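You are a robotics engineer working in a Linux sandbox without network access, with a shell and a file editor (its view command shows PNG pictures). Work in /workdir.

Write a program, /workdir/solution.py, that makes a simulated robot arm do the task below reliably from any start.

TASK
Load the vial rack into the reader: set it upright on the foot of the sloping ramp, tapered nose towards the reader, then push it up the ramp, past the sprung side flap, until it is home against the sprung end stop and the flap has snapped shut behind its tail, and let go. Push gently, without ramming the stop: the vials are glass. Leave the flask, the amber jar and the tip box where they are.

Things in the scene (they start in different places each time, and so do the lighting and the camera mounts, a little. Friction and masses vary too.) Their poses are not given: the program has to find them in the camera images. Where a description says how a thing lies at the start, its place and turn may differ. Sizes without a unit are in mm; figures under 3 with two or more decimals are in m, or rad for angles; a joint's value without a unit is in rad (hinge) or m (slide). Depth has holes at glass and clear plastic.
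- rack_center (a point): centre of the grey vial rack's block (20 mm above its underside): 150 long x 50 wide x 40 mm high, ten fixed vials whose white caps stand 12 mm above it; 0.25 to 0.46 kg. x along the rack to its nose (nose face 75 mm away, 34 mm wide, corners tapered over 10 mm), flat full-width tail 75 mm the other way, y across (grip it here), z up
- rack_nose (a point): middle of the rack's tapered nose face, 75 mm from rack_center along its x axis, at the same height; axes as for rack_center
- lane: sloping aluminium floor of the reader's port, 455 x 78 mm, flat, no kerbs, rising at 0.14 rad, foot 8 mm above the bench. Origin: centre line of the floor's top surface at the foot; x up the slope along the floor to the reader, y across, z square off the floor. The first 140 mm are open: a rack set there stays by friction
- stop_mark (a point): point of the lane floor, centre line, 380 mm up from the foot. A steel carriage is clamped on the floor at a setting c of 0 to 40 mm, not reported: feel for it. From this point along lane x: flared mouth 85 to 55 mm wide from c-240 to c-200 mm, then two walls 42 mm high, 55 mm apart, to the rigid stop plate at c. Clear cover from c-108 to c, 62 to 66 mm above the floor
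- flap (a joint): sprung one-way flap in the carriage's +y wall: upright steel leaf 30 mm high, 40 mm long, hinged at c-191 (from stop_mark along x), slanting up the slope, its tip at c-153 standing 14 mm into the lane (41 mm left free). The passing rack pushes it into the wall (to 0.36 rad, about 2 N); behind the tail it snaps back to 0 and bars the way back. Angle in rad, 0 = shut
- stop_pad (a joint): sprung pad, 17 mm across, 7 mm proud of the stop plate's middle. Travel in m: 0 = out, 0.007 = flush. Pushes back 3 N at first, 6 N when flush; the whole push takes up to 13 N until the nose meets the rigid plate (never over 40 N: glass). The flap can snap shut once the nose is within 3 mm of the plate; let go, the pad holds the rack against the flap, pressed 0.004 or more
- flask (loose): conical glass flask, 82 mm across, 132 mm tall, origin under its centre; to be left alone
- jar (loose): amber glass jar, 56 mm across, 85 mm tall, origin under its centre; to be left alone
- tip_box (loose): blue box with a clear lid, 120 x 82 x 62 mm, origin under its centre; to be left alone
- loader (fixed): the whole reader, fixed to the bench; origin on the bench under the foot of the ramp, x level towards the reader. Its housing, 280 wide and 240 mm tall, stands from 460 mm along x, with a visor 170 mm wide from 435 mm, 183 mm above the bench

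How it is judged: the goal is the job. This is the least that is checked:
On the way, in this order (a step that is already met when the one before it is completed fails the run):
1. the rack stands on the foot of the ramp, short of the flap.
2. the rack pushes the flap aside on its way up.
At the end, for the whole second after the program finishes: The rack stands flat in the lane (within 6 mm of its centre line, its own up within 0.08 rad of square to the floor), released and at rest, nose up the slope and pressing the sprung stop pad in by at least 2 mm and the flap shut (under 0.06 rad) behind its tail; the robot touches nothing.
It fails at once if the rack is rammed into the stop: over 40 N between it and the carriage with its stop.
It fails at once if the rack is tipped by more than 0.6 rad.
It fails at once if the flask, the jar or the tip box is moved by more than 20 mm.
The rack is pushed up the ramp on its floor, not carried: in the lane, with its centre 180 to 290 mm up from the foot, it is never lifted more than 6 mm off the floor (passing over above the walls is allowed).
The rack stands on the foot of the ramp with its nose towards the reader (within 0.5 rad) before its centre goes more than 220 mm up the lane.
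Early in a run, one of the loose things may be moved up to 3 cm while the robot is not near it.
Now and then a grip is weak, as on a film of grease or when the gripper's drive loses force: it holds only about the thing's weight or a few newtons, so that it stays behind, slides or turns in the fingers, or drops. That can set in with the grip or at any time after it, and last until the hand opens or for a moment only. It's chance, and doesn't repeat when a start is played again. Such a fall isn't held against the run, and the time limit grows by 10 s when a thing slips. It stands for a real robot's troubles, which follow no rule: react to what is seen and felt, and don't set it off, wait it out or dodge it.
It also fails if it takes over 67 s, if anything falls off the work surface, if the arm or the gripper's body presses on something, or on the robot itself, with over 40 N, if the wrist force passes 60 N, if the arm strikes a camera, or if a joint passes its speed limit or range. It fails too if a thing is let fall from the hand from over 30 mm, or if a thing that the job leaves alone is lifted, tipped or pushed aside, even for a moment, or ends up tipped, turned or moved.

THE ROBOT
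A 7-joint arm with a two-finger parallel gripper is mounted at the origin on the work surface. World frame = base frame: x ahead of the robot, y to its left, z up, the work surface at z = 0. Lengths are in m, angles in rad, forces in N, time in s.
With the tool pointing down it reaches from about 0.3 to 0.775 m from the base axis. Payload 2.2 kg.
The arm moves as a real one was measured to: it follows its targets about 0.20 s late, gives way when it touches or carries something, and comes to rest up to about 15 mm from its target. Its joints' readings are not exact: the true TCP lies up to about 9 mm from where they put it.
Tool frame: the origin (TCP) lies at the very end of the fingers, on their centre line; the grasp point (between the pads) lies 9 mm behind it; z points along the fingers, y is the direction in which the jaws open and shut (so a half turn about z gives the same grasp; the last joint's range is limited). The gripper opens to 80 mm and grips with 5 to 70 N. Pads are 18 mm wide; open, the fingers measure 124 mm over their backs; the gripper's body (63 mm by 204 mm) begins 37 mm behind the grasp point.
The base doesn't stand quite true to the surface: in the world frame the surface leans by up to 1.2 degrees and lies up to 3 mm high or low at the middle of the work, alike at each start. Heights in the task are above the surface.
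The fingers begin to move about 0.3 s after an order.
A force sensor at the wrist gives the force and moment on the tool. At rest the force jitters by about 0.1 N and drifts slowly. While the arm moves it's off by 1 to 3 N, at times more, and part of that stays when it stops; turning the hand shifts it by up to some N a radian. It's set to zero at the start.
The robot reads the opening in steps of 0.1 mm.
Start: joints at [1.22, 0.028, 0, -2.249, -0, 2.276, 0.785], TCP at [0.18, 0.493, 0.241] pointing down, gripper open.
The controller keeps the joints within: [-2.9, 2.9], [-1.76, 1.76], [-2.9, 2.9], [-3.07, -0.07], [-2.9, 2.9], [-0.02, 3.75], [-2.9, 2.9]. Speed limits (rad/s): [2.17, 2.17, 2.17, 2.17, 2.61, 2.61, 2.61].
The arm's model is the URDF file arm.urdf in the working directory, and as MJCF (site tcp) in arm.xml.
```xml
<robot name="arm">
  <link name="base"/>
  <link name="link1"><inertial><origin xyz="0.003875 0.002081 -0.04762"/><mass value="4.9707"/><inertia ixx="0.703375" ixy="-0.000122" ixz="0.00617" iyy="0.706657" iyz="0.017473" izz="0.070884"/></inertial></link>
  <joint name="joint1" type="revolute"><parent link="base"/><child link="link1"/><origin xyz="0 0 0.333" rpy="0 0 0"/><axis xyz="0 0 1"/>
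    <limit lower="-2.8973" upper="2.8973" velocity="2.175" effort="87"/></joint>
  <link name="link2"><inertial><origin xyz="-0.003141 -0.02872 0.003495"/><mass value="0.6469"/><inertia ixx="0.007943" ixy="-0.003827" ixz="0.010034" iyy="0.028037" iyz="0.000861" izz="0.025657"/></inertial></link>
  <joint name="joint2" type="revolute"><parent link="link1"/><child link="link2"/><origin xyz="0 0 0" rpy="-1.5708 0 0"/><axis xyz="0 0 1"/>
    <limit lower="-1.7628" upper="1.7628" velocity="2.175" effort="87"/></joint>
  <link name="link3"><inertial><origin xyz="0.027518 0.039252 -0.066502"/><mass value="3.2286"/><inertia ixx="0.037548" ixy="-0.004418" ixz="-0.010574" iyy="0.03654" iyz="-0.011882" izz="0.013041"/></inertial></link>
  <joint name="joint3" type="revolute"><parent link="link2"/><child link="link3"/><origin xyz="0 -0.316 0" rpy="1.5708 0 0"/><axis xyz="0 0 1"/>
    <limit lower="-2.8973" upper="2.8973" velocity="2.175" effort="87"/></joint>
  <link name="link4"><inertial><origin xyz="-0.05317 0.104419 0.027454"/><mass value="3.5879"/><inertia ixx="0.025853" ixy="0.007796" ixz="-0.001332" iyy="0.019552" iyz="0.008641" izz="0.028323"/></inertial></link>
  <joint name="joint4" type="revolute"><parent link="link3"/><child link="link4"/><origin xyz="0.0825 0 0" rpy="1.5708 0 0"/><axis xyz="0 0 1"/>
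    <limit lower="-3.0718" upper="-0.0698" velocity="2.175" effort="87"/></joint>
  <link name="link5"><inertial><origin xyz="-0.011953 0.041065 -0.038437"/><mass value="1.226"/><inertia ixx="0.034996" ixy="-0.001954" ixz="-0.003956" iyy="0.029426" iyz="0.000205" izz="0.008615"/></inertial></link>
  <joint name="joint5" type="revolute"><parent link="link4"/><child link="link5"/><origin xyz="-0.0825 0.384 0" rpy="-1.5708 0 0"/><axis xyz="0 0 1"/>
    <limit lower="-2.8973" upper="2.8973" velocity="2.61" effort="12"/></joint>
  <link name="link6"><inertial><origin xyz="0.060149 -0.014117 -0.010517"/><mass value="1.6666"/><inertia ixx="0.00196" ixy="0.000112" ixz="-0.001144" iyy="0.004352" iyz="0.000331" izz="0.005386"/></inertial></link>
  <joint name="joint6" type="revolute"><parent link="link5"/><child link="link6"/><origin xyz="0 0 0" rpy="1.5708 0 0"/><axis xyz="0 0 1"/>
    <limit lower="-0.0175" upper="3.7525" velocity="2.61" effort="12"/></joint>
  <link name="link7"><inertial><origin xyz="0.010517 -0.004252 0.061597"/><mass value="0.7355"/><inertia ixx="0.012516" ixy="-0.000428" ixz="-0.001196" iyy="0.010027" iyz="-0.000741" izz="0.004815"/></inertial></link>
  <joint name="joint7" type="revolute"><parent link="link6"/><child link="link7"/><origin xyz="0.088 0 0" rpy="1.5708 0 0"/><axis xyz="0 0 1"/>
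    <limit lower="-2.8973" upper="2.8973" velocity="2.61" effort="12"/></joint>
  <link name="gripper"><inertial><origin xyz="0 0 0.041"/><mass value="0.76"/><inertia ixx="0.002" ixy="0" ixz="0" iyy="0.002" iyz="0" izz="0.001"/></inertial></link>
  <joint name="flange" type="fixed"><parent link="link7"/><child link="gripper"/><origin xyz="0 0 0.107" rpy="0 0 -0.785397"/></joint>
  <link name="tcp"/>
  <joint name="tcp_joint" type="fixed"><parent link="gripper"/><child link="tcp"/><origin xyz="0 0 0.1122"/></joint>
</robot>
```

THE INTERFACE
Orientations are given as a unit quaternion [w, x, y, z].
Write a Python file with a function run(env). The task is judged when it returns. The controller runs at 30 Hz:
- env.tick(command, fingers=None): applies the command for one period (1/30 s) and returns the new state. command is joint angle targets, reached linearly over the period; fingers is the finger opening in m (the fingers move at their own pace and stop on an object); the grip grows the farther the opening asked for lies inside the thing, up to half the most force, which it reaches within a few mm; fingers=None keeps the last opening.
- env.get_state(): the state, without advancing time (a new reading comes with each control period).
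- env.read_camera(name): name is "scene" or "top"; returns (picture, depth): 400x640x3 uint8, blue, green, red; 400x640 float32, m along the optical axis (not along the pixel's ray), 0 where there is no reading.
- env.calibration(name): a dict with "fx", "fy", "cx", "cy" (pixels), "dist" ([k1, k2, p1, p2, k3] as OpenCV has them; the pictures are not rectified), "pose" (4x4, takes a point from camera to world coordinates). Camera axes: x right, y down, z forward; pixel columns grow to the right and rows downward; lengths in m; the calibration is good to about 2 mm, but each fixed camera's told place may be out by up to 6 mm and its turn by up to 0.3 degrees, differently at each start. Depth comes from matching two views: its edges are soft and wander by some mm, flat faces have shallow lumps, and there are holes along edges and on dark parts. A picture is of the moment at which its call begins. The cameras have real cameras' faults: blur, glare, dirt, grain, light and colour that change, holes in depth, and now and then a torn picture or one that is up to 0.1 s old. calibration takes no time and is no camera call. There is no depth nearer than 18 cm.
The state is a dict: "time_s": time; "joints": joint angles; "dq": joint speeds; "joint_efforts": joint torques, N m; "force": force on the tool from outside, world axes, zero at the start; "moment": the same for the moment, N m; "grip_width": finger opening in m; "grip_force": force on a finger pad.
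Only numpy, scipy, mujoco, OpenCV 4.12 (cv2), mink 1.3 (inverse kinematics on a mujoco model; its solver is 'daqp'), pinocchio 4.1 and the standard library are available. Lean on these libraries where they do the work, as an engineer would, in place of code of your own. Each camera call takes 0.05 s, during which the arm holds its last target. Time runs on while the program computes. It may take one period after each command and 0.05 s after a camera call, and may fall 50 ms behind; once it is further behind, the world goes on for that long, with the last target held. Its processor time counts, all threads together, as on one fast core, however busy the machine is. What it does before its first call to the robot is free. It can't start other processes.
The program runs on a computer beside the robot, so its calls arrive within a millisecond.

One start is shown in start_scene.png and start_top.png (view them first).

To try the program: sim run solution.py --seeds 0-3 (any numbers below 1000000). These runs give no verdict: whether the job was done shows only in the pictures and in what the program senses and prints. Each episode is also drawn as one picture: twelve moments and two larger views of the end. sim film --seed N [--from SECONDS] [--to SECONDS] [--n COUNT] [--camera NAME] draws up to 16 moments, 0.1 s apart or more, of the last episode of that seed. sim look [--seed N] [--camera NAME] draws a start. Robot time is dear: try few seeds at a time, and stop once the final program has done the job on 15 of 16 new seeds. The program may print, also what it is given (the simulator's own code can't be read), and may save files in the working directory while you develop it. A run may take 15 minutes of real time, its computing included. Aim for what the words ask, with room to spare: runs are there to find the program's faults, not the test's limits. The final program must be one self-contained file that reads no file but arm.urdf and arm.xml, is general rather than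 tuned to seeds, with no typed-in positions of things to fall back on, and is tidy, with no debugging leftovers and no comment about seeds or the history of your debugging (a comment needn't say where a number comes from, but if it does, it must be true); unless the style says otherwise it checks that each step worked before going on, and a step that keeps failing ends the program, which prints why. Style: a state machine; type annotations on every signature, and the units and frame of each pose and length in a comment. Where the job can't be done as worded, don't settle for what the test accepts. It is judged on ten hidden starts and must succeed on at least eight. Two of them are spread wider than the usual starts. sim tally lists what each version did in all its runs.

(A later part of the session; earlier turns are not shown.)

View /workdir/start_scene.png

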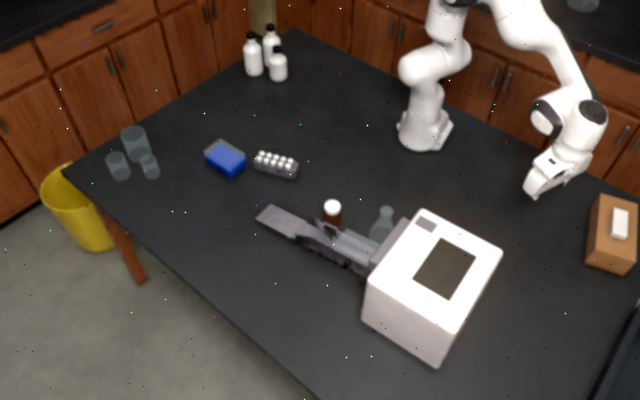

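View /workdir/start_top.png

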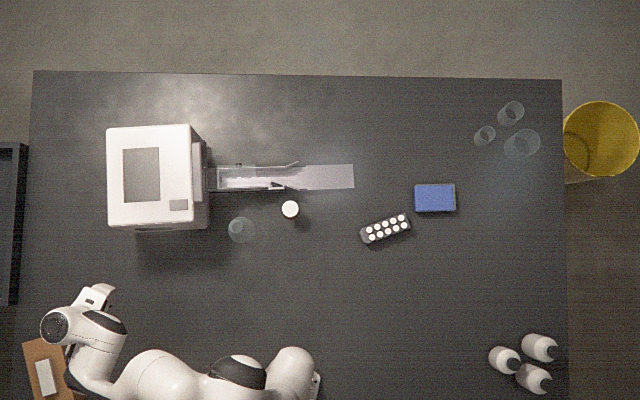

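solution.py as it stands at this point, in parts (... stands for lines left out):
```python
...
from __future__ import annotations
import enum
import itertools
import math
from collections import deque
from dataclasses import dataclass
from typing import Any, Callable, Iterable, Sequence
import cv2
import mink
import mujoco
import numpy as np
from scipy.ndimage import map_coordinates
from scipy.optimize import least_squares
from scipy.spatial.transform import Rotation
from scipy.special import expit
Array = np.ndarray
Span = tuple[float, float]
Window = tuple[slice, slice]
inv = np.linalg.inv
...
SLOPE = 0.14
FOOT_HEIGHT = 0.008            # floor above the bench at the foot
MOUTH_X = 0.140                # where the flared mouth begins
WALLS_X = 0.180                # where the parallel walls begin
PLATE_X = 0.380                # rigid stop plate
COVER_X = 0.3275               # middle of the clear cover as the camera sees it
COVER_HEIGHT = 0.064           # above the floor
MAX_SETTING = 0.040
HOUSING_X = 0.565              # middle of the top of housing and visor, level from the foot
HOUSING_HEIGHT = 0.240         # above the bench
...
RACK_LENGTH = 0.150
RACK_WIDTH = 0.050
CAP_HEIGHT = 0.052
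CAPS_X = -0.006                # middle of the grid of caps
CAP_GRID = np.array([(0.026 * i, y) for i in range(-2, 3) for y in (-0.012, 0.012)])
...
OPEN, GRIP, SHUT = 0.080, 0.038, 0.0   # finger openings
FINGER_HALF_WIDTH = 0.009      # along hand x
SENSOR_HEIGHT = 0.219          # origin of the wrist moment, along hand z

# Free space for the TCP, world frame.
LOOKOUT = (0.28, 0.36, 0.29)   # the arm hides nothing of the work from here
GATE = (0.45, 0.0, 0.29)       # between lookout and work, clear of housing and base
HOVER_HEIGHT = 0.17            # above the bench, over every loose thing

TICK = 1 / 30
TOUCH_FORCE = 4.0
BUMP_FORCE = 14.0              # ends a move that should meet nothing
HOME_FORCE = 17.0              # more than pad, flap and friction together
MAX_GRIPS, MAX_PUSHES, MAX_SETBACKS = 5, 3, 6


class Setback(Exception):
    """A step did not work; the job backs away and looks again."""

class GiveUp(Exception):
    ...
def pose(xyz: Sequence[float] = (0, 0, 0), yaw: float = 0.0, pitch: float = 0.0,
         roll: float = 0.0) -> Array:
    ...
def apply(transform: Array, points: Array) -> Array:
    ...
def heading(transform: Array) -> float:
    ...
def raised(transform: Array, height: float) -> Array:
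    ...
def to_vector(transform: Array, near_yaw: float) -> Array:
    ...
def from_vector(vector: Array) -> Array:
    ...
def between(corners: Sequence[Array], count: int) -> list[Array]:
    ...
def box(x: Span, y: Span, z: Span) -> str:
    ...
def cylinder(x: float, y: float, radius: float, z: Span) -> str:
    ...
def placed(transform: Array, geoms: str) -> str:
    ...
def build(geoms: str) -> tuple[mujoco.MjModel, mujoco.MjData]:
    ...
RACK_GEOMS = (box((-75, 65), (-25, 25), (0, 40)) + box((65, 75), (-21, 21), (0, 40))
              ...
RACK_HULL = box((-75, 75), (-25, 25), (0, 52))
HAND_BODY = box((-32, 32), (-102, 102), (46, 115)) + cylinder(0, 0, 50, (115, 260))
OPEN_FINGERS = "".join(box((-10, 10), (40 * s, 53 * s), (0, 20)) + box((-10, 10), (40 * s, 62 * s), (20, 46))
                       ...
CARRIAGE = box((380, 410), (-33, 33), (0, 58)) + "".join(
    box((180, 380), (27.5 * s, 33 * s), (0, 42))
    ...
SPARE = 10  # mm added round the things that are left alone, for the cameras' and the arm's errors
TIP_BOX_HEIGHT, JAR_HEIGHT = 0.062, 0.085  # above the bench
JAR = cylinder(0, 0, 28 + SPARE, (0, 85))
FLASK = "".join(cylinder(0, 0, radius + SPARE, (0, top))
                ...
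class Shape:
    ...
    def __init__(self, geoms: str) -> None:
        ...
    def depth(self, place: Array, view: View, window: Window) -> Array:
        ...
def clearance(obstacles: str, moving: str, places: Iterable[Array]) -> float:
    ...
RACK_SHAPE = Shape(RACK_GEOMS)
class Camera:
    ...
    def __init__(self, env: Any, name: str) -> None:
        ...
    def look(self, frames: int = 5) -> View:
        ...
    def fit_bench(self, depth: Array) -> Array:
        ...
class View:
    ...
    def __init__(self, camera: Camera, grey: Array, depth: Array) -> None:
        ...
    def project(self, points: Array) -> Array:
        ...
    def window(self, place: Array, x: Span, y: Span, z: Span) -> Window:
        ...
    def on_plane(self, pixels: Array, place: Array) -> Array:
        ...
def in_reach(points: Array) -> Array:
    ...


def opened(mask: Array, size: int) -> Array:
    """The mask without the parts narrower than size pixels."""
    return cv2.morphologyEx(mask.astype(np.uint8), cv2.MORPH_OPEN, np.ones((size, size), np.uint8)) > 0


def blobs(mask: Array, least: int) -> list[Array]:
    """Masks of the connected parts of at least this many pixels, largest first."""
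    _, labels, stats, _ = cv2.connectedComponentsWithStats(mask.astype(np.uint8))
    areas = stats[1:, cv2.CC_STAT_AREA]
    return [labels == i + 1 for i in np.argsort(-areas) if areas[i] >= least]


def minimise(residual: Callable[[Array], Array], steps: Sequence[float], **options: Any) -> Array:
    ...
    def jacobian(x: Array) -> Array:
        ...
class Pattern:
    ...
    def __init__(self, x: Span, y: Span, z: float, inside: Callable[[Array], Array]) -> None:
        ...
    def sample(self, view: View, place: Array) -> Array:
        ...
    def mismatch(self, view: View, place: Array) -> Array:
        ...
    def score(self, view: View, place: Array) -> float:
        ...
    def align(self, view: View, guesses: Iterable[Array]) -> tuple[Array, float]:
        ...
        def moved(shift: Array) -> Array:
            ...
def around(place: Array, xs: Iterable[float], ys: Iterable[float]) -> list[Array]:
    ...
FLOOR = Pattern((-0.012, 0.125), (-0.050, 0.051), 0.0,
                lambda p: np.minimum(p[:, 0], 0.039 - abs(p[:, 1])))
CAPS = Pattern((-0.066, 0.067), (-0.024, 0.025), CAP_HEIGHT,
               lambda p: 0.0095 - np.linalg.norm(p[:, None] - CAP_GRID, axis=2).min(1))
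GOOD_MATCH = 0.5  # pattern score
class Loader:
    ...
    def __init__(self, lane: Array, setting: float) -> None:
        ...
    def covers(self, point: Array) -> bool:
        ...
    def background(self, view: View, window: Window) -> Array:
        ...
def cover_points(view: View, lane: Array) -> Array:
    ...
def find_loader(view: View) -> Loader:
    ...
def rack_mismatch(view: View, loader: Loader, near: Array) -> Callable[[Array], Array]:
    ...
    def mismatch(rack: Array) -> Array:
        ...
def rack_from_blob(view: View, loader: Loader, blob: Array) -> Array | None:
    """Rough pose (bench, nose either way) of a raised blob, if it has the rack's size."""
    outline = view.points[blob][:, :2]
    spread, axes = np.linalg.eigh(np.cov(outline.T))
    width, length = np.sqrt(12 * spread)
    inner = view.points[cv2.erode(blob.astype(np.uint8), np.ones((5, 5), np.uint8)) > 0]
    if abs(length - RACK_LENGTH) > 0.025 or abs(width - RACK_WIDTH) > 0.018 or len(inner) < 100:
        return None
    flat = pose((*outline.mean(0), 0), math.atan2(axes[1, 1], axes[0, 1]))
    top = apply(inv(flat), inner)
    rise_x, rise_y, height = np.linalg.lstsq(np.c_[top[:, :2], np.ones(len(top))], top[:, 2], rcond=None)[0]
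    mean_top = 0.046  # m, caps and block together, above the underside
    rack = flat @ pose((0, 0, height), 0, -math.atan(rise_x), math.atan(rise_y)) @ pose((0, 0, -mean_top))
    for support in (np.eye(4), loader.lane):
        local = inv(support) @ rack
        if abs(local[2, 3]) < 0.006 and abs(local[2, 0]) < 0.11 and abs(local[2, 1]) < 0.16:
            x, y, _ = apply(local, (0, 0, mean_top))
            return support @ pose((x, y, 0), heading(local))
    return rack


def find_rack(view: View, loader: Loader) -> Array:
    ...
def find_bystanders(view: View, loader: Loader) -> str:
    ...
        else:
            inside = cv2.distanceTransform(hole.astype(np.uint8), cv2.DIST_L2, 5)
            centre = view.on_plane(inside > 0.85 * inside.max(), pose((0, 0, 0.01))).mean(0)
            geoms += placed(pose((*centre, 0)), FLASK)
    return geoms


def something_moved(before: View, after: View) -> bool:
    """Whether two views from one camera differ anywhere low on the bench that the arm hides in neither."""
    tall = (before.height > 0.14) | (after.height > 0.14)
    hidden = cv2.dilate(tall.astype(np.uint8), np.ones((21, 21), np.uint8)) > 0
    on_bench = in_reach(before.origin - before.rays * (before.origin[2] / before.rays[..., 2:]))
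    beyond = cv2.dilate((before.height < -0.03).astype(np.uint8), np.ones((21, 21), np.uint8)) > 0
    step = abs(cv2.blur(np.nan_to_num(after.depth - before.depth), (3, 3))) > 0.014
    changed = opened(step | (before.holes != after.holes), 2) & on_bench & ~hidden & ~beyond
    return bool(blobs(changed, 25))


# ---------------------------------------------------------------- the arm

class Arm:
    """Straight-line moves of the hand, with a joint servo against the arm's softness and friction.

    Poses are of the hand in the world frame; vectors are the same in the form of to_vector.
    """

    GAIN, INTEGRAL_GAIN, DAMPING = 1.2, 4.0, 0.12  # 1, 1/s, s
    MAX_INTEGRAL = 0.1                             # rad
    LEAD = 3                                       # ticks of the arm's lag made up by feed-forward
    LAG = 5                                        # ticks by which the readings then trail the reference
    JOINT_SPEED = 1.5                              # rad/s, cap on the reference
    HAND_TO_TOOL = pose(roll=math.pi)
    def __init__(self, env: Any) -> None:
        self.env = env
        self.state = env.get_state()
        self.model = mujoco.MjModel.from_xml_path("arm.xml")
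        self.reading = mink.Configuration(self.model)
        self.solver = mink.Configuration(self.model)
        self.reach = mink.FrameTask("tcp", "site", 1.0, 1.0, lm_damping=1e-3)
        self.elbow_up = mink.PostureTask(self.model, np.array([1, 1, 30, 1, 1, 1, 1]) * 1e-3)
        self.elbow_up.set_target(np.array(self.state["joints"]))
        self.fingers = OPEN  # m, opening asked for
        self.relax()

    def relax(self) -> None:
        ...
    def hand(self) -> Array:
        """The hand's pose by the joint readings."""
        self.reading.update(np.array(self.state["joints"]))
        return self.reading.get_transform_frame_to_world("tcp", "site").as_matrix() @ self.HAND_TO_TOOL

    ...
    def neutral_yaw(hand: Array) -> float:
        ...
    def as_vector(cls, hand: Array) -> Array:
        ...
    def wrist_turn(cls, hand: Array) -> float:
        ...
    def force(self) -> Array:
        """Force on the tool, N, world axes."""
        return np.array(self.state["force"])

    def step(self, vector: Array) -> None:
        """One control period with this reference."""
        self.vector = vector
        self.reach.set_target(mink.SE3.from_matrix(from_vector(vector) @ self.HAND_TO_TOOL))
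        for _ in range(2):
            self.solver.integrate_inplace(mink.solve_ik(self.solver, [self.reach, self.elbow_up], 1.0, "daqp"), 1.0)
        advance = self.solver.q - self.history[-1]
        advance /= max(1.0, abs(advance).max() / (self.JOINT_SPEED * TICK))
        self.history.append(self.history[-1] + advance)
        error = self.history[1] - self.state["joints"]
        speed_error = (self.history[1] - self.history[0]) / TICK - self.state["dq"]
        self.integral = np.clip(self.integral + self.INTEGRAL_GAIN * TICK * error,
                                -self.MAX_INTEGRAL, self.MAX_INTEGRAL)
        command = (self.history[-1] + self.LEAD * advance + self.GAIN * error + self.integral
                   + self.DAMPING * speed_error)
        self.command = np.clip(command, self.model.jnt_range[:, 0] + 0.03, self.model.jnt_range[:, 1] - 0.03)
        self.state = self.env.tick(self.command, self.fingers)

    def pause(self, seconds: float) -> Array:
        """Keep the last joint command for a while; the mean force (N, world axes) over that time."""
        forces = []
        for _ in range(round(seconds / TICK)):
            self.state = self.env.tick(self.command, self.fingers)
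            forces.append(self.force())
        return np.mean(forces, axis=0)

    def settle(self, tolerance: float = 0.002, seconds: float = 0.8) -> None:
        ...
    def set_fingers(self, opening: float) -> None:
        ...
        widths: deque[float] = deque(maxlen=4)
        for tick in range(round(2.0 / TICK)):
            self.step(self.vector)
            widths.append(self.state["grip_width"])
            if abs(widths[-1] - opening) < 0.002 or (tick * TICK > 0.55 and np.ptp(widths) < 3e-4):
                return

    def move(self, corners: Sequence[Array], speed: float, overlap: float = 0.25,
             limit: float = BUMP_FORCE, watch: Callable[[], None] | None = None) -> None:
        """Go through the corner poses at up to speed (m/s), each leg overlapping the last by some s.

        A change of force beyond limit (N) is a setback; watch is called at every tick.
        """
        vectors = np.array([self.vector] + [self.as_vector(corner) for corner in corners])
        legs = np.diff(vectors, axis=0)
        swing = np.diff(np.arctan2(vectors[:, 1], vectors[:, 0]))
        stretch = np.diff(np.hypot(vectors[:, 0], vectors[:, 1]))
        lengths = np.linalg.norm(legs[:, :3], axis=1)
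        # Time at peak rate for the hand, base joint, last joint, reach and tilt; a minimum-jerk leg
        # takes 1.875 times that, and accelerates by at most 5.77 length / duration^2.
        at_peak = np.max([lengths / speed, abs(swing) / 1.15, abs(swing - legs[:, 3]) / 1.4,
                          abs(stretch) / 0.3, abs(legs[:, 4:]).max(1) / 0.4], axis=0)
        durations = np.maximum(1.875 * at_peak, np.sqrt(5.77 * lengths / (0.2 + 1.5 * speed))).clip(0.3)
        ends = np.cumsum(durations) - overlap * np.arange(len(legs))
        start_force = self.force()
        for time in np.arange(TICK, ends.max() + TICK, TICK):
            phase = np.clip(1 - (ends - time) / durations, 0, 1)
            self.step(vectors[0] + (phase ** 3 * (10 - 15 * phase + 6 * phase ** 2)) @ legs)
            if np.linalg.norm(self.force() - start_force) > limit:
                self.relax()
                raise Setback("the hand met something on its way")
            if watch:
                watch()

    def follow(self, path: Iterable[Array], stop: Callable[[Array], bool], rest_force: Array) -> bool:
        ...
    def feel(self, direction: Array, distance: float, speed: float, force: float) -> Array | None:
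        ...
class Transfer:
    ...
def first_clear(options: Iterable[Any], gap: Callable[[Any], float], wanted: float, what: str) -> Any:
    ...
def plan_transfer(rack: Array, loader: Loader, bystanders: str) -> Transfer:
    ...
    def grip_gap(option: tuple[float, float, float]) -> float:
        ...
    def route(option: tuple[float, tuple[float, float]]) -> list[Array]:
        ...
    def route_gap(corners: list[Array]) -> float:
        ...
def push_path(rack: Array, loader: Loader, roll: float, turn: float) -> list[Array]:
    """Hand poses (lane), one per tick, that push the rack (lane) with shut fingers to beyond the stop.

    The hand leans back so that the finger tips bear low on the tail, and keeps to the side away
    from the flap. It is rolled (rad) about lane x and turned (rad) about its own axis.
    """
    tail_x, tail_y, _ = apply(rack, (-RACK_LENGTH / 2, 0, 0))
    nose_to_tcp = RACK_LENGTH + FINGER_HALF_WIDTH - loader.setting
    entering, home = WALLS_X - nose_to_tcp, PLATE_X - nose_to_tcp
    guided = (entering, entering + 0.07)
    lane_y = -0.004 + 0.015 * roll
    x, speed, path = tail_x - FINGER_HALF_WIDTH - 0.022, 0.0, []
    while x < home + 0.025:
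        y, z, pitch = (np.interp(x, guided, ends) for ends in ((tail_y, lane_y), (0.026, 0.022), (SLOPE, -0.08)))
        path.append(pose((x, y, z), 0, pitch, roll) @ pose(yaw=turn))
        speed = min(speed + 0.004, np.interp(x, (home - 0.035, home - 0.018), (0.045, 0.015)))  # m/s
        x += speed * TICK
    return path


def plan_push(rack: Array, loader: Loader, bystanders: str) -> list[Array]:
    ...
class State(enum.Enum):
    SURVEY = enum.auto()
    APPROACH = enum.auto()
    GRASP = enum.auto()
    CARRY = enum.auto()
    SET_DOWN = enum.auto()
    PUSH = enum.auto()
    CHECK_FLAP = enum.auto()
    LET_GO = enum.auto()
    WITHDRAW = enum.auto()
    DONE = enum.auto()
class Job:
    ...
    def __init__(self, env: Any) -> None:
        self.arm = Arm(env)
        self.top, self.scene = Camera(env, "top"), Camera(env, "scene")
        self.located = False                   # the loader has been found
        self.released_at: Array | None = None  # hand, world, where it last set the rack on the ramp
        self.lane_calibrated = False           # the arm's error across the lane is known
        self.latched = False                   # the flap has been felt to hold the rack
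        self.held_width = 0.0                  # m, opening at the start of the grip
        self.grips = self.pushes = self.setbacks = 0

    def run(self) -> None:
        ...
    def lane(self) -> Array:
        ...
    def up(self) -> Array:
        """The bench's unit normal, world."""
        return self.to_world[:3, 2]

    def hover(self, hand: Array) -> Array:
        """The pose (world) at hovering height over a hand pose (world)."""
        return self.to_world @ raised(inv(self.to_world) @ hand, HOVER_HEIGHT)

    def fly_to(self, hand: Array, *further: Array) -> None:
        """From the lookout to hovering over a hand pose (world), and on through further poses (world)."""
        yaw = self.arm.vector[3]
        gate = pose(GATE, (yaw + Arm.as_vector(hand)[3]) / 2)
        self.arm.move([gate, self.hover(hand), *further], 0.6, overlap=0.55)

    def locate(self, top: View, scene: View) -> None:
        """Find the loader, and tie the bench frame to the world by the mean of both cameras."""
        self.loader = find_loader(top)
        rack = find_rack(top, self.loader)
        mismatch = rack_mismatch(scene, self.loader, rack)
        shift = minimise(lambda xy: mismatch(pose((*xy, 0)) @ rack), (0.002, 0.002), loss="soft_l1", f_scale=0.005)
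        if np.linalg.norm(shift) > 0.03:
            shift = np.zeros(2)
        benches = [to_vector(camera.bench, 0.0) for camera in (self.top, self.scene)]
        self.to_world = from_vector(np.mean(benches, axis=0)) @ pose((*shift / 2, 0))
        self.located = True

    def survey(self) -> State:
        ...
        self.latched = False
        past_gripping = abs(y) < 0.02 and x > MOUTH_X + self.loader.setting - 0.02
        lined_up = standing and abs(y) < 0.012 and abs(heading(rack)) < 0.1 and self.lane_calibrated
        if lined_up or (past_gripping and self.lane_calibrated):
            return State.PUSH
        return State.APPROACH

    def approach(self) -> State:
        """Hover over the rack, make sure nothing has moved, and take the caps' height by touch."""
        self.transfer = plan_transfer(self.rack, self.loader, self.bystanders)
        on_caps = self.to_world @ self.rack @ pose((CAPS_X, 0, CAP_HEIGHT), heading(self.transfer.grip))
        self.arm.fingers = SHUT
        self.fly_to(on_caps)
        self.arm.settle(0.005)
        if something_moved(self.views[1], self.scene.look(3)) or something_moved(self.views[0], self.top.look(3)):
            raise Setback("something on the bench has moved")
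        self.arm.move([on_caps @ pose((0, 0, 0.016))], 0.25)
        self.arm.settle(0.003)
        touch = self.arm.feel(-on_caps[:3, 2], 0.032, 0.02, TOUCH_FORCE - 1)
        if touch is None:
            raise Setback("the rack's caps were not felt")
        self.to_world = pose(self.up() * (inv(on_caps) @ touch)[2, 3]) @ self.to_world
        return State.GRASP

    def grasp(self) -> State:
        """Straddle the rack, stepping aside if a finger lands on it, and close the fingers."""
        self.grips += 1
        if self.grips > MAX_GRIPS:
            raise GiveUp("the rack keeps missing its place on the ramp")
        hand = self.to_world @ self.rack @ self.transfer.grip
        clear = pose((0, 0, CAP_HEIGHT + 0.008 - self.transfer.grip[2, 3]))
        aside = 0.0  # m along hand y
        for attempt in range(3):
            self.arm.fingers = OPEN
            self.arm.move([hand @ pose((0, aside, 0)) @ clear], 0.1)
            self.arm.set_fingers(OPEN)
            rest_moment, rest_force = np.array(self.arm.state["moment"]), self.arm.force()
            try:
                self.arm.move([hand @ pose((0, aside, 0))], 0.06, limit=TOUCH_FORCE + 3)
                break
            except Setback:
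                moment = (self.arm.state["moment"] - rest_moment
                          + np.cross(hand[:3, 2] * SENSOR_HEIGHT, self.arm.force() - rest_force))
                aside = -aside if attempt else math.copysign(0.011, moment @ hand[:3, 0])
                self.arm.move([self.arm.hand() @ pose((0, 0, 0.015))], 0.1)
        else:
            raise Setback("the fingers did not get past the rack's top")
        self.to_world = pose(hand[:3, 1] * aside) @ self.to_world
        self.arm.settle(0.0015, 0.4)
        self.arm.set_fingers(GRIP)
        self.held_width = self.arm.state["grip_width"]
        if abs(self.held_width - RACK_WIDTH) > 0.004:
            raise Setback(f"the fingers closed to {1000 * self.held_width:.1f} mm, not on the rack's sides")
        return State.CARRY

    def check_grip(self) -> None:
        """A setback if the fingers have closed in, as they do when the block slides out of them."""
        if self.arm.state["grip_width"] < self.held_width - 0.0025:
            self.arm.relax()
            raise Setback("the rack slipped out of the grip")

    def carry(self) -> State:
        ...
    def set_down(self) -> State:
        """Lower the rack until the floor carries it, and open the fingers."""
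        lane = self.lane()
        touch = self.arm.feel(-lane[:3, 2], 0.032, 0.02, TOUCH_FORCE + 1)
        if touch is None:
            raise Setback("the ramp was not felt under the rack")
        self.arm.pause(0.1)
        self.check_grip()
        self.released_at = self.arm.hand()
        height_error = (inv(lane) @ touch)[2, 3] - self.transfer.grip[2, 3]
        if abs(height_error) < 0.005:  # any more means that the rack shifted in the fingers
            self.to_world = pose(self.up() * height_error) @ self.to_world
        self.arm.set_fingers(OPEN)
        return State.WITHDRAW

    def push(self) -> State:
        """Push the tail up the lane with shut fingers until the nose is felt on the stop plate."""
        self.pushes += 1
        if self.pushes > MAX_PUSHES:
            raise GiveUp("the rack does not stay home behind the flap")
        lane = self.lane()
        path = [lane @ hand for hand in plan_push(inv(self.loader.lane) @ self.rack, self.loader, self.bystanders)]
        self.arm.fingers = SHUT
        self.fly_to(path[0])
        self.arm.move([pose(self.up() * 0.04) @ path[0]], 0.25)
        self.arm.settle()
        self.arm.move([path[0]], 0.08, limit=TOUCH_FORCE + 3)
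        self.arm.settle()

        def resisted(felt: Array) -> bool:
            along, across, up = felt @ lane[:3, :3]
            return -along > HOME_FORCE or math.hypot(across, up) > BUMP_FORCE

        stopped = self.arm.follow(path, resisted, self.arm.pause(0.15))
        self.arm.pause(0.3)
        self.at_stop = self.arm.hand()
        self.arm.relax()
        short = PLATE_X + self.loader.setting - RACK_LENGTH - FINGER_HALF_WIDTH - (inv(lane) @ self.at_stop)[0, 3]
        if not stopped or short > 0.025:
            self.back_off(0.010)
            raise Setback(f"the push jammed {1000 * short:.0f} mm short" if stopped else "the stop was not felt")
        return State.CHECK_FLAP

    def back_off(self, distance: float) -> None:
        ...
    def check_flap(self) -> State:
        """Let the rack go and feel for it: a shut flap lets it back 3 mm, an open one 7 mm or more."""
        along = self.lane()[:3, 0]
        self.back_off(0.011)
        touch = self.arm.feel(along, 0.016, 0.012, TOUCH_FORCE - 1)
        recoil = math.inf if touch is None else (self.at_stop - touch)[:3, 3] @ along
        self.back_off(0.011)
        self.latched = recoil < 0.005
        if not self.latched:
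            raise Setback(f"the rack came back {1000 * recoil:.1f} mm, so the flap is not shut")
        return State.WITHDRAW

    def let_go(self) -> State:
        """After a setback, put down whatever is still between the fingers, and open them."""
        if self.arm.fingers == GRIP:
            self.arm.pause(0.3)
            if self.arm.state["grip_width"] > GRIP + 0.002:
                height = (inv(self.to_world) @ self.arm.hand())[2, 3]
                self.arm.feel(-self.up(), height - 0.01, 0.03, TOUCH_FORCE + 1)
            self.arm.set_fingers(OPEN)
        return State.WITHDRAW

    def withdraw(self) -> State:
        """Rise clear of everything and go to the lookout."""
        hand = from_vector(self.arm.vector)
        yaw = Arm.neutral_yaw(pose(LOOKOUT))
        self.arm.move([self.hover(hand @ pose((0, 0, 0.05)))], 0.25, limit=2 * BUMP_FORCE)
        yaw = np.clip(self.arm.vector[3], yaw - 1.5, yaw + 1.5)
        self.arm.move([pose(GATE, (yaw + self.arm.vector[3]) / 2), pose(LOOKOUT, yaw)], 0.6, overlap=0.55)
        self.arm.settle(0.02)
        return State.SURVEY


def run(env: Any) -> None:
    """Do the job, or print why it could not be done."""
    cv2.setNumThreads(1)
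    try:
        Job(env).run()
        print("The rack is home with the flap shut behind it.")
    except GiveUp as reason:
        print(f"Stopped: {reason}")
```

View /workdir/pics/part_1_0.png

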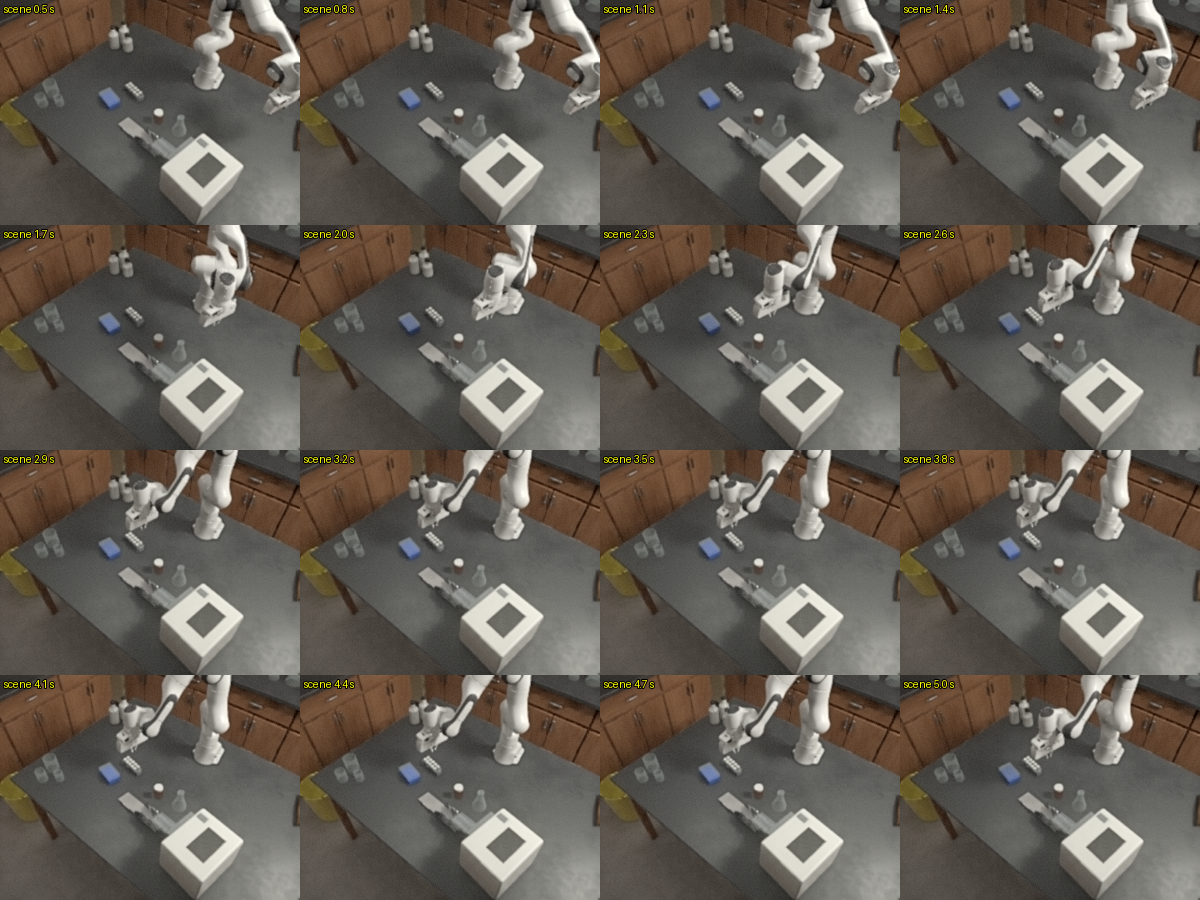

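```bash
cd /workdir; cat > ed.py <<'E'
s=open('/workdir/solution.py').read()
def rep(a,b):
    global s
    assert s.count(a)==1,(s.count(a),a)
    s=s.replace(a,b)
def span(a,b,new):
    global s
    i=s.index(a);j=s.index(b,i);s=s[:i]+new+s[j:]
def save(): open('/workdir/solution.py','w').write(s);open('/workdir/dev.py','w').write(s+open('/workdir/tail.py').read())
E
cat >> tail.py <<'E'
_sm=something_moved; _chk=[]
def something_moved(a,b,h):
    r=_sm(a,b,h); _chk.append((a.camera.name,a.camera.bench,a.depth,b.depth,h,r)); return r
_run2=run
def run(env):
    try: _run2(env)
    finally: pickle.dump((_chk,{n:env.calibration(n) for n in('top','scene')}),open('/workdir/data/c_%d_%d.pkl'%tuple(abs(env.calibration('top')['pose'][:2,3])*1e4),'wb'))
E
python - <<'E'
import ed
from ed import rep,span,save
span("def something_moved","# ---------------------------------------------------------------- the arm",'''def something_moved(before: View, after: View, tcp: Array) -> bool:
    """Whether two views from one camera differ anywhere on the bench that the arm hides in neither.

    In the second view the hand may be as low as the rack's top, with its TCP at tcp (m, bench).
    """
    from_tcp = np.linalg.norm(after.points[..., :2] - tcp[:2], axis=2)
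    hand = (from_tcp < 0.13) & (after.height > tcp[2] + 0.008)
    hidden = grown((before.height > 0.14) | (after.height > 0.14) | hand, 6) | grown(before.height < -0.03, 10)
    on_bench = in_reach(before.origin - before.rays * (before.origin[2] / before.rays[..., 2:]))
    step = abs(cv2.blur(np.nan_to_num(after.depth - before.depth), (3, 3))) > 0.014
    return bool(blobs(opened(step | (before.holes != after.holes), 2) & on_bench & ~hidden, 25))


''')
rep('''def blobs(''','''def grown(mask: Array, pixels: int) -> Array:
    """The mask with a border of this many pixels."""
    return cv2.dilate(mask.astype(np.uint8), cv2.getStructuringElement(cv2.MORPH_ELLIPSE, (2 * pixels + 1,) * 2)) > 0


def blobs(''')
rep("view.points[cv2.erode(blob.astype(np.uint8), np.ones((5, 5), np.uint8)) > 0]","view.points[~grown(~blob, 2)]")
span("    GAIN, INTEGRAL_GAIN","    HAND_TO_TOOL",'''    GAIN, INTEGRAL_GAIN = 1.2, 4.0               # 1, 1/s
    DAMPING = np.array([0.12] * 4 + [0.04] * 3)  # s
    MAX_INTEGRAL = 0.1                           # rad
    LEAD = 3                                     # ticks of the arm's lag made up by feed-forward
    LAG = 5                                      # ticks by which the readings then trail the reference
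    JOINT_SPEED = 1.5                            # rad/s, cap on the reference
''')
rep('''        self.fingers = OPEN  # m, opening asked for
''','''        self.fingers = OPEN  # m, opening asked for
        self.forces = deque([self.state["force"]], maxlen=3)
''')
rep('''        """Force on the tool, N, world axes."""
        return np.array(self.state["force"])
''','''        """Force on the tool (N, world axes), rid of single-reading spikes."""
        return np.median(self.forces, axis=0)

    def send(self) -> None:
        """One control period with the present joint command."""
        self.state = self.env.tick(self.command, self.fingers)
        self.forces.append(self.state["force"])
''')
rep('''- 0.03)
        self.state = self.env.tick(self.command, self.fingers)
''','''- 0.03)
        self.send()
''')
rep('''            self.state = self.env.tick(self.command, self.fingers)
            forces.append''','''            self.send()
            forces.append''')
rep("speed: float, overlap: float = 0.25,\n","speed: float | Sequence[float], overlap: float = 0.25,\n")
rep('''at up to speed (m/s), each leg overlapping the last by some s.

        A change''','''at up to speed (m/s, one for all legs or one for each).

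        Each leg starts overlap (s) before the last one ends. A change''')
rep(''' of force beyond limit (N) is a setback; watch is called at every tick.''',''' of force beyond limit (N)
        is a setback. watch is called at every tick.''')
rep("        legs = np.diff(vectors, axis=0)\n","        legs, speed = np.diff(vectors, axis=0), np.asarray(speed)\n")
rep("(home - 0.035, home - 0.018), (0.045, 0.015)","(home - 0.042, home - 0.024), (0.05, 0.016)")
rep("while x < home + 0.025","while x < home + 0.03")
rep("short > 0.025","short > 0.03")
rep("recoil < 0.005","recoil < 0.006")
span("    def fly_to","    def locate",'''    def fly_to(self, hand: Array) -> None:
        """From the lookout, over everything and straight down to a hand pose (world)."""
        gate = pose(GATE, (self.arm.vector[3] + Arm.as_vector(hand)[3]) / 2)
        self.arm.move([gate, self.hover(hand), hand], (0.6, 0.6, 0.25), overlap=0.5)

''')
span("    def approach","    def check_grip",'''    def check_unmoved(self) -> None:
        """A setback if the rack or anything else has moved since the survey."""
        tcp = (inv(self.to_world) @ self.arm.hand())[:3, 3]
        if any(something_moved(view, view.camera.look(3), tcp) for view in reversed(self.views)):
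            raise Setback("something on the bench has moved")

    def approach(self) -> State:
        """Come down over the rack and, the first time, take the height of its caps by touch."""
        self.transfer = plan_transfer(self.rack, self.loader, self.bystanders)
        on_caps = self.to_world @ self.rack @ pose((CAPS_X, 0, CAP_HEIGHT), heading(self.transfer.grip))
        self.arm.fingers = OPEN if self.height_calibrated else SHUT
        self.fly_to(on_caps @ pose((0, 0, 0.018)))
        if self.height_calibrated:
            return State.GRASP
        self.arm.settle(0.004)
        self.check_unmoved()
        touch = self.arm.feel(-on_caps[:3, 2], 0.034, 0.015, TOUCH_FORCE)
        if touch is None:
            raise Setback("the rack's caps were not felt")
        self.to_world = pose(self.up() * (inv(on_caps) @ touch)[2, 3]) @ self.to_world
        self.height_calibrated = True
        return State.GRASP

    def straddle(self, hand: Array) -> bool:
        """Lower the open fingers to a hand pose (world); whether they got there without landing on something."""
        try:
            self.arm.move([hand], 0.06, limit=2 * TOUCH_FORCE)
        except Setback:
            return False
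        return True

    def grasp(self) -> State:
        """Straddle the rack, stepping aside if a finger lands on it, and close the fingers."""
        hand = self.to_world @ self.rack @ self.transfer.grip
        clear = pose((0, 0, CAP_HEIGHT + 0.010 - self.transfer.grip[2, 3]))
        self.arm.fingers = OPEN
        self.arm.move([hand @ clear], 0.1)
        self.arm.settle(0.003, 0.3)
        self.check_unmoved()
        self.arm.set_fingers(OPEN)
        self.grips += 1
        if self.grips > MAX_GRIPS:
            raise GiveUp("the rack keeps missing its place on the ramp")
        rest_moment, rest_force = np.array(self.arm.state["moment"]), self.arm.force()
        if not self.straddle(hand):
            about_tcp = (self.arm.state["moment"] - rest_moment
                         + np.cross(hand[:3, 2] * SENSOR_HEIGHT, self.arm.force() - rest_force))
            towards_rack = math.copysign(0.011, about_tcp @ hand[:3, 0])  # m along hand y
            for aside in (towards_rack, -towards_rack):
                shifted = hand @ pose((0, aside, 0))
                self.arm.move([from_vector(self.arm.vector) @ pose((0, 0, 0.012)), shifted @ clear], 0.1)
                self.arm.settle()
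                if self.straddle(shifted):
                    self.to_world = pose(hand[:3, 1] * aside) @ self.to_world
                    break
            else:
                raise Setback("the fingers did not get past the rack's top")
        self.arm.settle(0.0015, 0.4)
        self.arm.set_fingers(GRIP)
        self.held_width = self.arm.state["grip_width"]
        if abs(self.held_width - RACK_WIDTH) > 0.004:
            raise Setback(f"the fingers closed to {1000 * self.held_width:.1f} mm, not on the rack's sides")
        return State.CARRY

''')
rep('''        self.lane_calibrated = False ''','''        self.height_calibrated = False         # the arm's error in height is known
        self.lane_calibrated = False ''')
rep('''        self.released_at = self.arm.hand()
        height_error''','''        height_error''')
rep('''        self.arm.set_fingers(OPEN)
        return State.WITHDRAW

    def push''','''        self.release()
        return State.WITHDRAW

    def release(self) -> None:
        """Open the fingers, noting where they were if the jaws still had the rack's block between them."""
        if abs(self.arm.state["grip_width"] - RACK_WIDTH) < 0.002:
            self.released_at = self.arm.hand()
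        self.arm.set_fingers(OPEN)

    def push''')
rep('''TOUCH_FORCE + 1)
            self.arm.set_fingers(OPEN)''','''SEAT_FORCE)
            self.release()''')
rep("0.032, 0.02, TOUCH_FORCE + 1)","0.032, 0.018, SEAT_FORCE)")
rep("0.012, TOUCH_FORCE - 1)","0.012, TOUCH_FORCE)")
rep("TOUCH_FORCE = 4.0\n","TOUCH_FORCE = 3.0\nSEAT_FORCE = 5.0               # more than the rack's weight\n")
rep('''        self.fly_to(path[0])
        self.arm.move([pose(self.up() * 0.04) @ path[0]], 0.25)
        self.arm.settle()
        self.arm.move([path[0]], 0.08, limit=TOUCH_FORCE + 3)
''','''        self.fly_to(pose(self.up() * 0.042) @ path[0])
        self.arm.settle(0.003)
        self.arm.move([path[0]], 0.08, limit=2 * TOUCH_FORCE)
''')
span("    def withdraw","def run(env",'''    def withdraw(self) -> State:
        """Rise clear of everything and go to the lookout, unless the rack is home and time is short."""
        risen = self.hover(from_vector(self.arm.vector) @ pose((0, 0, 0.05)))
        if self.latched and self.arm.state["time_s"] > TIME_LIMIT - 6:
            self.arm.move([risen], 0.25)
            return State.DONE
        yaw = self.arm.vector[3]
        last_yaw = np.clip(yaw, *(Arm.neutral_yaw(pose(LOOKOUT)) + np.array([-1.5, 1.5])))
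        self.arm.move([risen, pose(GATE, (yaw + last_yaw) / 2), pose(LOOKOUT, last_yaw)], (0.25, 0.6, 0.6),
                      overlap=0.5)
        self.arm.settle(0.02)
        return State.SURVEY


''')
rep("TICK = 1 / 30\n","TICK = 1 / 30\nTIME_LIMIT = 67.0\n")
rep("HOME_FORCE = 17.0","HOME_FORCE = 16.0")
save()
E
sim run dev.py --seeds 0,3,4,5
```

```text
seed 0: ran (37.88 s, 0.31 s of it while the program computed)
  peaks (forces smoothed over 0.04 s; joint_speed as a share of its limit): {'wrist_N': 19.59, 'joint_speed': 0.59}
  printed:
    0.0 survey rack [-121.2  190.2    9.1] yaw -0.048 up 0.990 c 34.0 nose-plate -460.1 foot [ 0.592 -0.195] corr [ 0.5 -1.4 -0.7]
    0.5 approach grip [-3.  0. 24.] lift 0.040 legs 4 corr [-0.4 -0.  -2.8]
    13.7 set_down  corr [0.2 0.  1.8]
    18.6 survey rack [79.9  2.5  0. ] yaw -0.009 up 1.000 c 34.0 nose-plate -259.1 foot [ 0.592 -0.195] corr [ 0.  -1.8  0. ]
    19.0 push tcp [-7.4 -3.6 21.6] roll 0.00
       recoil 4.1
    36.1 survey rack [335.2  -2.1  -0. ] yaw -0.003 up 1.000 c 34.0 nose-plate -3.8 foot [ 0.592 -0.195]
    The rack is home with the flap shut behind it.
    /workdir/data/r_2754_969.pkl
seed 3: ran (23.68 s, 0.27 s of it while the program computed)
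  peaks (forces smoothed over 0.04 s; joint_speed as a share of its limit): {'wrist_N': 24.91, 'joint_speed': 0.6}
  printed:
    0.0 survey rack [-198.9  207.5   20. ] yaw -0.008 up 0.990 c 3.4 nose-plate -507.3 foot [ 0.631 -0.106] corr [ 1.3 -2.5 -1.4]
    0.6 approach grip [-3.  0. 19.] lift 0.040 legs 3
    4.0 s, APPROACH: something on the bench has moved
    7.1 survey rack [-207.7  186.7   21.2] yaw -0.010 up 0.990 c 3.4 nose-plate -516.1 foot [ 0.631 -0.106]
    7.5 approach grip [-3.  0. 19.] lift 0.040 legs 3 corr [-0.6 -0.  -4.2]
    16.5 s, CARRY: the rack slipped out of the grip
    17.6 s, WITHDRAW: the hand met something on its way
    20.7 survey rack [-207.7  186.7   21.2] yaw -0.010 up 0.990 c 3.4 nose-plate -516.1 foot [ 0.631 -0.106]
    20.7 s, SURVEY: the rack was not seen standing upright
    21.1 survey rack [-207.7  186.7   21.2] yaw -0.010 up 0.990 c 3.4 nose-plate -516.1 foot [ 0.631 -0.106]
    20.7 s, SURVEY: the rack was not seen standing upright
    21.5 survey rack [-207.7  186.7   21.2] yaw -0.010 up 0.990 c 3.4 nose-plate -516.1 foot [ 0.631 -0.106]
    20.7 s, SURVEY: the rack was not seen standing upright
    21.9 survey rack [-207.7  186.7   21.2] yaw -0.010 up 0.990 c 3.4 nose-plate -516.1 foot [ 0.631 -0.106]
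    20.7 s, SURVEY: the rack was not seen standing upright
    Stopped: SURVEY keeps failing: the rack was not seen standing upright
    /workdir/data/r_3013_1085.pkl
seed 4: ran (42.47 s, 0.32 s of it while the program computed)
  peaks (forces smoothed over 0.04 s; joint_speed as a share of its limit): {'wrist_N': 18.7, 'joint_speed': 0.59}
  printed:
    0.1 survey rack [  9.2 159.3  -9.2] yaw 0.539 up 0.990 c 25.9 nose-plate -321.6 foot [ 0.636 -0.25 ] corr [-3.3  0.7 -5.7]
    0.6 approach grip [-3.  0. 19.] lift 0.040 legs 3
    4.0 s, APPROACH: something on the bench has moved
    6.9 survey rack [  3.  140.3  -8.3] yaw 0.539 up 0.990 c 25.9 nose-plate -327.9 foot [ 0.636 -0.25 ]
    7.3 approach grip [-3.  0. 19.] lift 0.040 legs 3 corr [0.4 0.  2.8]
    18.0 set_down  corr [0.3 0.  2.2]
    23.2 survey rack [77.7  5.1  0. ] yaw -0.004 up 1.000 c 25.9 nose-plate -253.2 foot [ 0.636 -0.25 ] corr [ 0.  -5.2  0. ]
    23.6 push tcp [-7.1 -3.1 21.4] roll -0.00
       recoil 4.2
    40.7 survey rack [327.4  -1.8  -0. ] yaw -0.004 up 1.000 c 25.9 nose-plate -3.5 foot [ 0.636 -0.25 ]
    The rack is home with the flap shut behind it.
    /workdir/data/r_2914_1055.pkl
seed 5: ran (54.66 s, 0.14 s of it while the program computed)
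  peaks (forces smoothed over 0.04 s; joint_speed as a share of its limit): {'wrist_N': 17.97, 'joint_speed': 0.59}
  printed:
    0.0 survey rack [ 25.8 202.6 -11.9] yaw -0.394 up 0.990 c 2.2 nose-plate -281.4 foot [ 0.622 -0.235] corr [-2.8 -2.  -5. ]
    0.5 approach grip [-3.  0. 19.] lift 0.040 legs 3
    3.8 s, APPROACH: something on the bench has moved
    6.7 survey rack [ 35.7 229.  -13.4] yaw -0.394 up 0.990 c 2.2 nose-plate -271.4 foot [ 0.622 -0.235]
    7.1 approach grip [-3.  0. 19.] lift 0.040 legs 3
    9.8 s, APPROACH: something on the bench has moved
    12.7 survey rack [ 35.7 229.1 -13.4] yaw -0.394 up 0.990 c 2.2 nose-plate -271.4 foot [ 0.622 -0.235]
    13.1 approach grip [-3.  0. 19.] lift 0.040 legs 3 corr [0.1 0.  0.5]
    18.3 s, GRASP: something on the bench has moved
    21.2 survey rack [ 35.6 228.7 -13.4] yaw -0.395 up 0.990 c 2.2 nose-plate -271.6 foot [ 0.622 -0.235]
    21.6 approach grip [-3.  0. 19.] lift 0.040 legs 3
    31.0 set_down  corr [0.2 0.  1.6]
    36.1 survey rack [80.2  0.6  0. ] yaw -0.001 up 1.000 c 2.2 nose-plate -227.0 foot [ 0.622 -0.235] corr [-0.   0.9 -0. ]
    36.5 push tcp [-4.4 -3.6 21.7] roll -0.00
       recoil 4.0
    52.9 survey rack [304.9  -3.1   0. ] yaw -0.005 up 1.000 c 2.2 nose-plate -2.3 foot [ 0.622 -0.235]
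    The rack is home with the flap shut behind it.
    /workdir/data/r_2785_973.pkl
seed 0 drawn, picture: /workdir/pics/film_31_0.png
seed 3 drawn, picture: /workdir/pics/film_31_3.png
seed 4 drawn, picture: /workdir/pics/film_31_4.png
seed 5 drawn, picture: /workdir/pics/film_31_5.png
4 run
```

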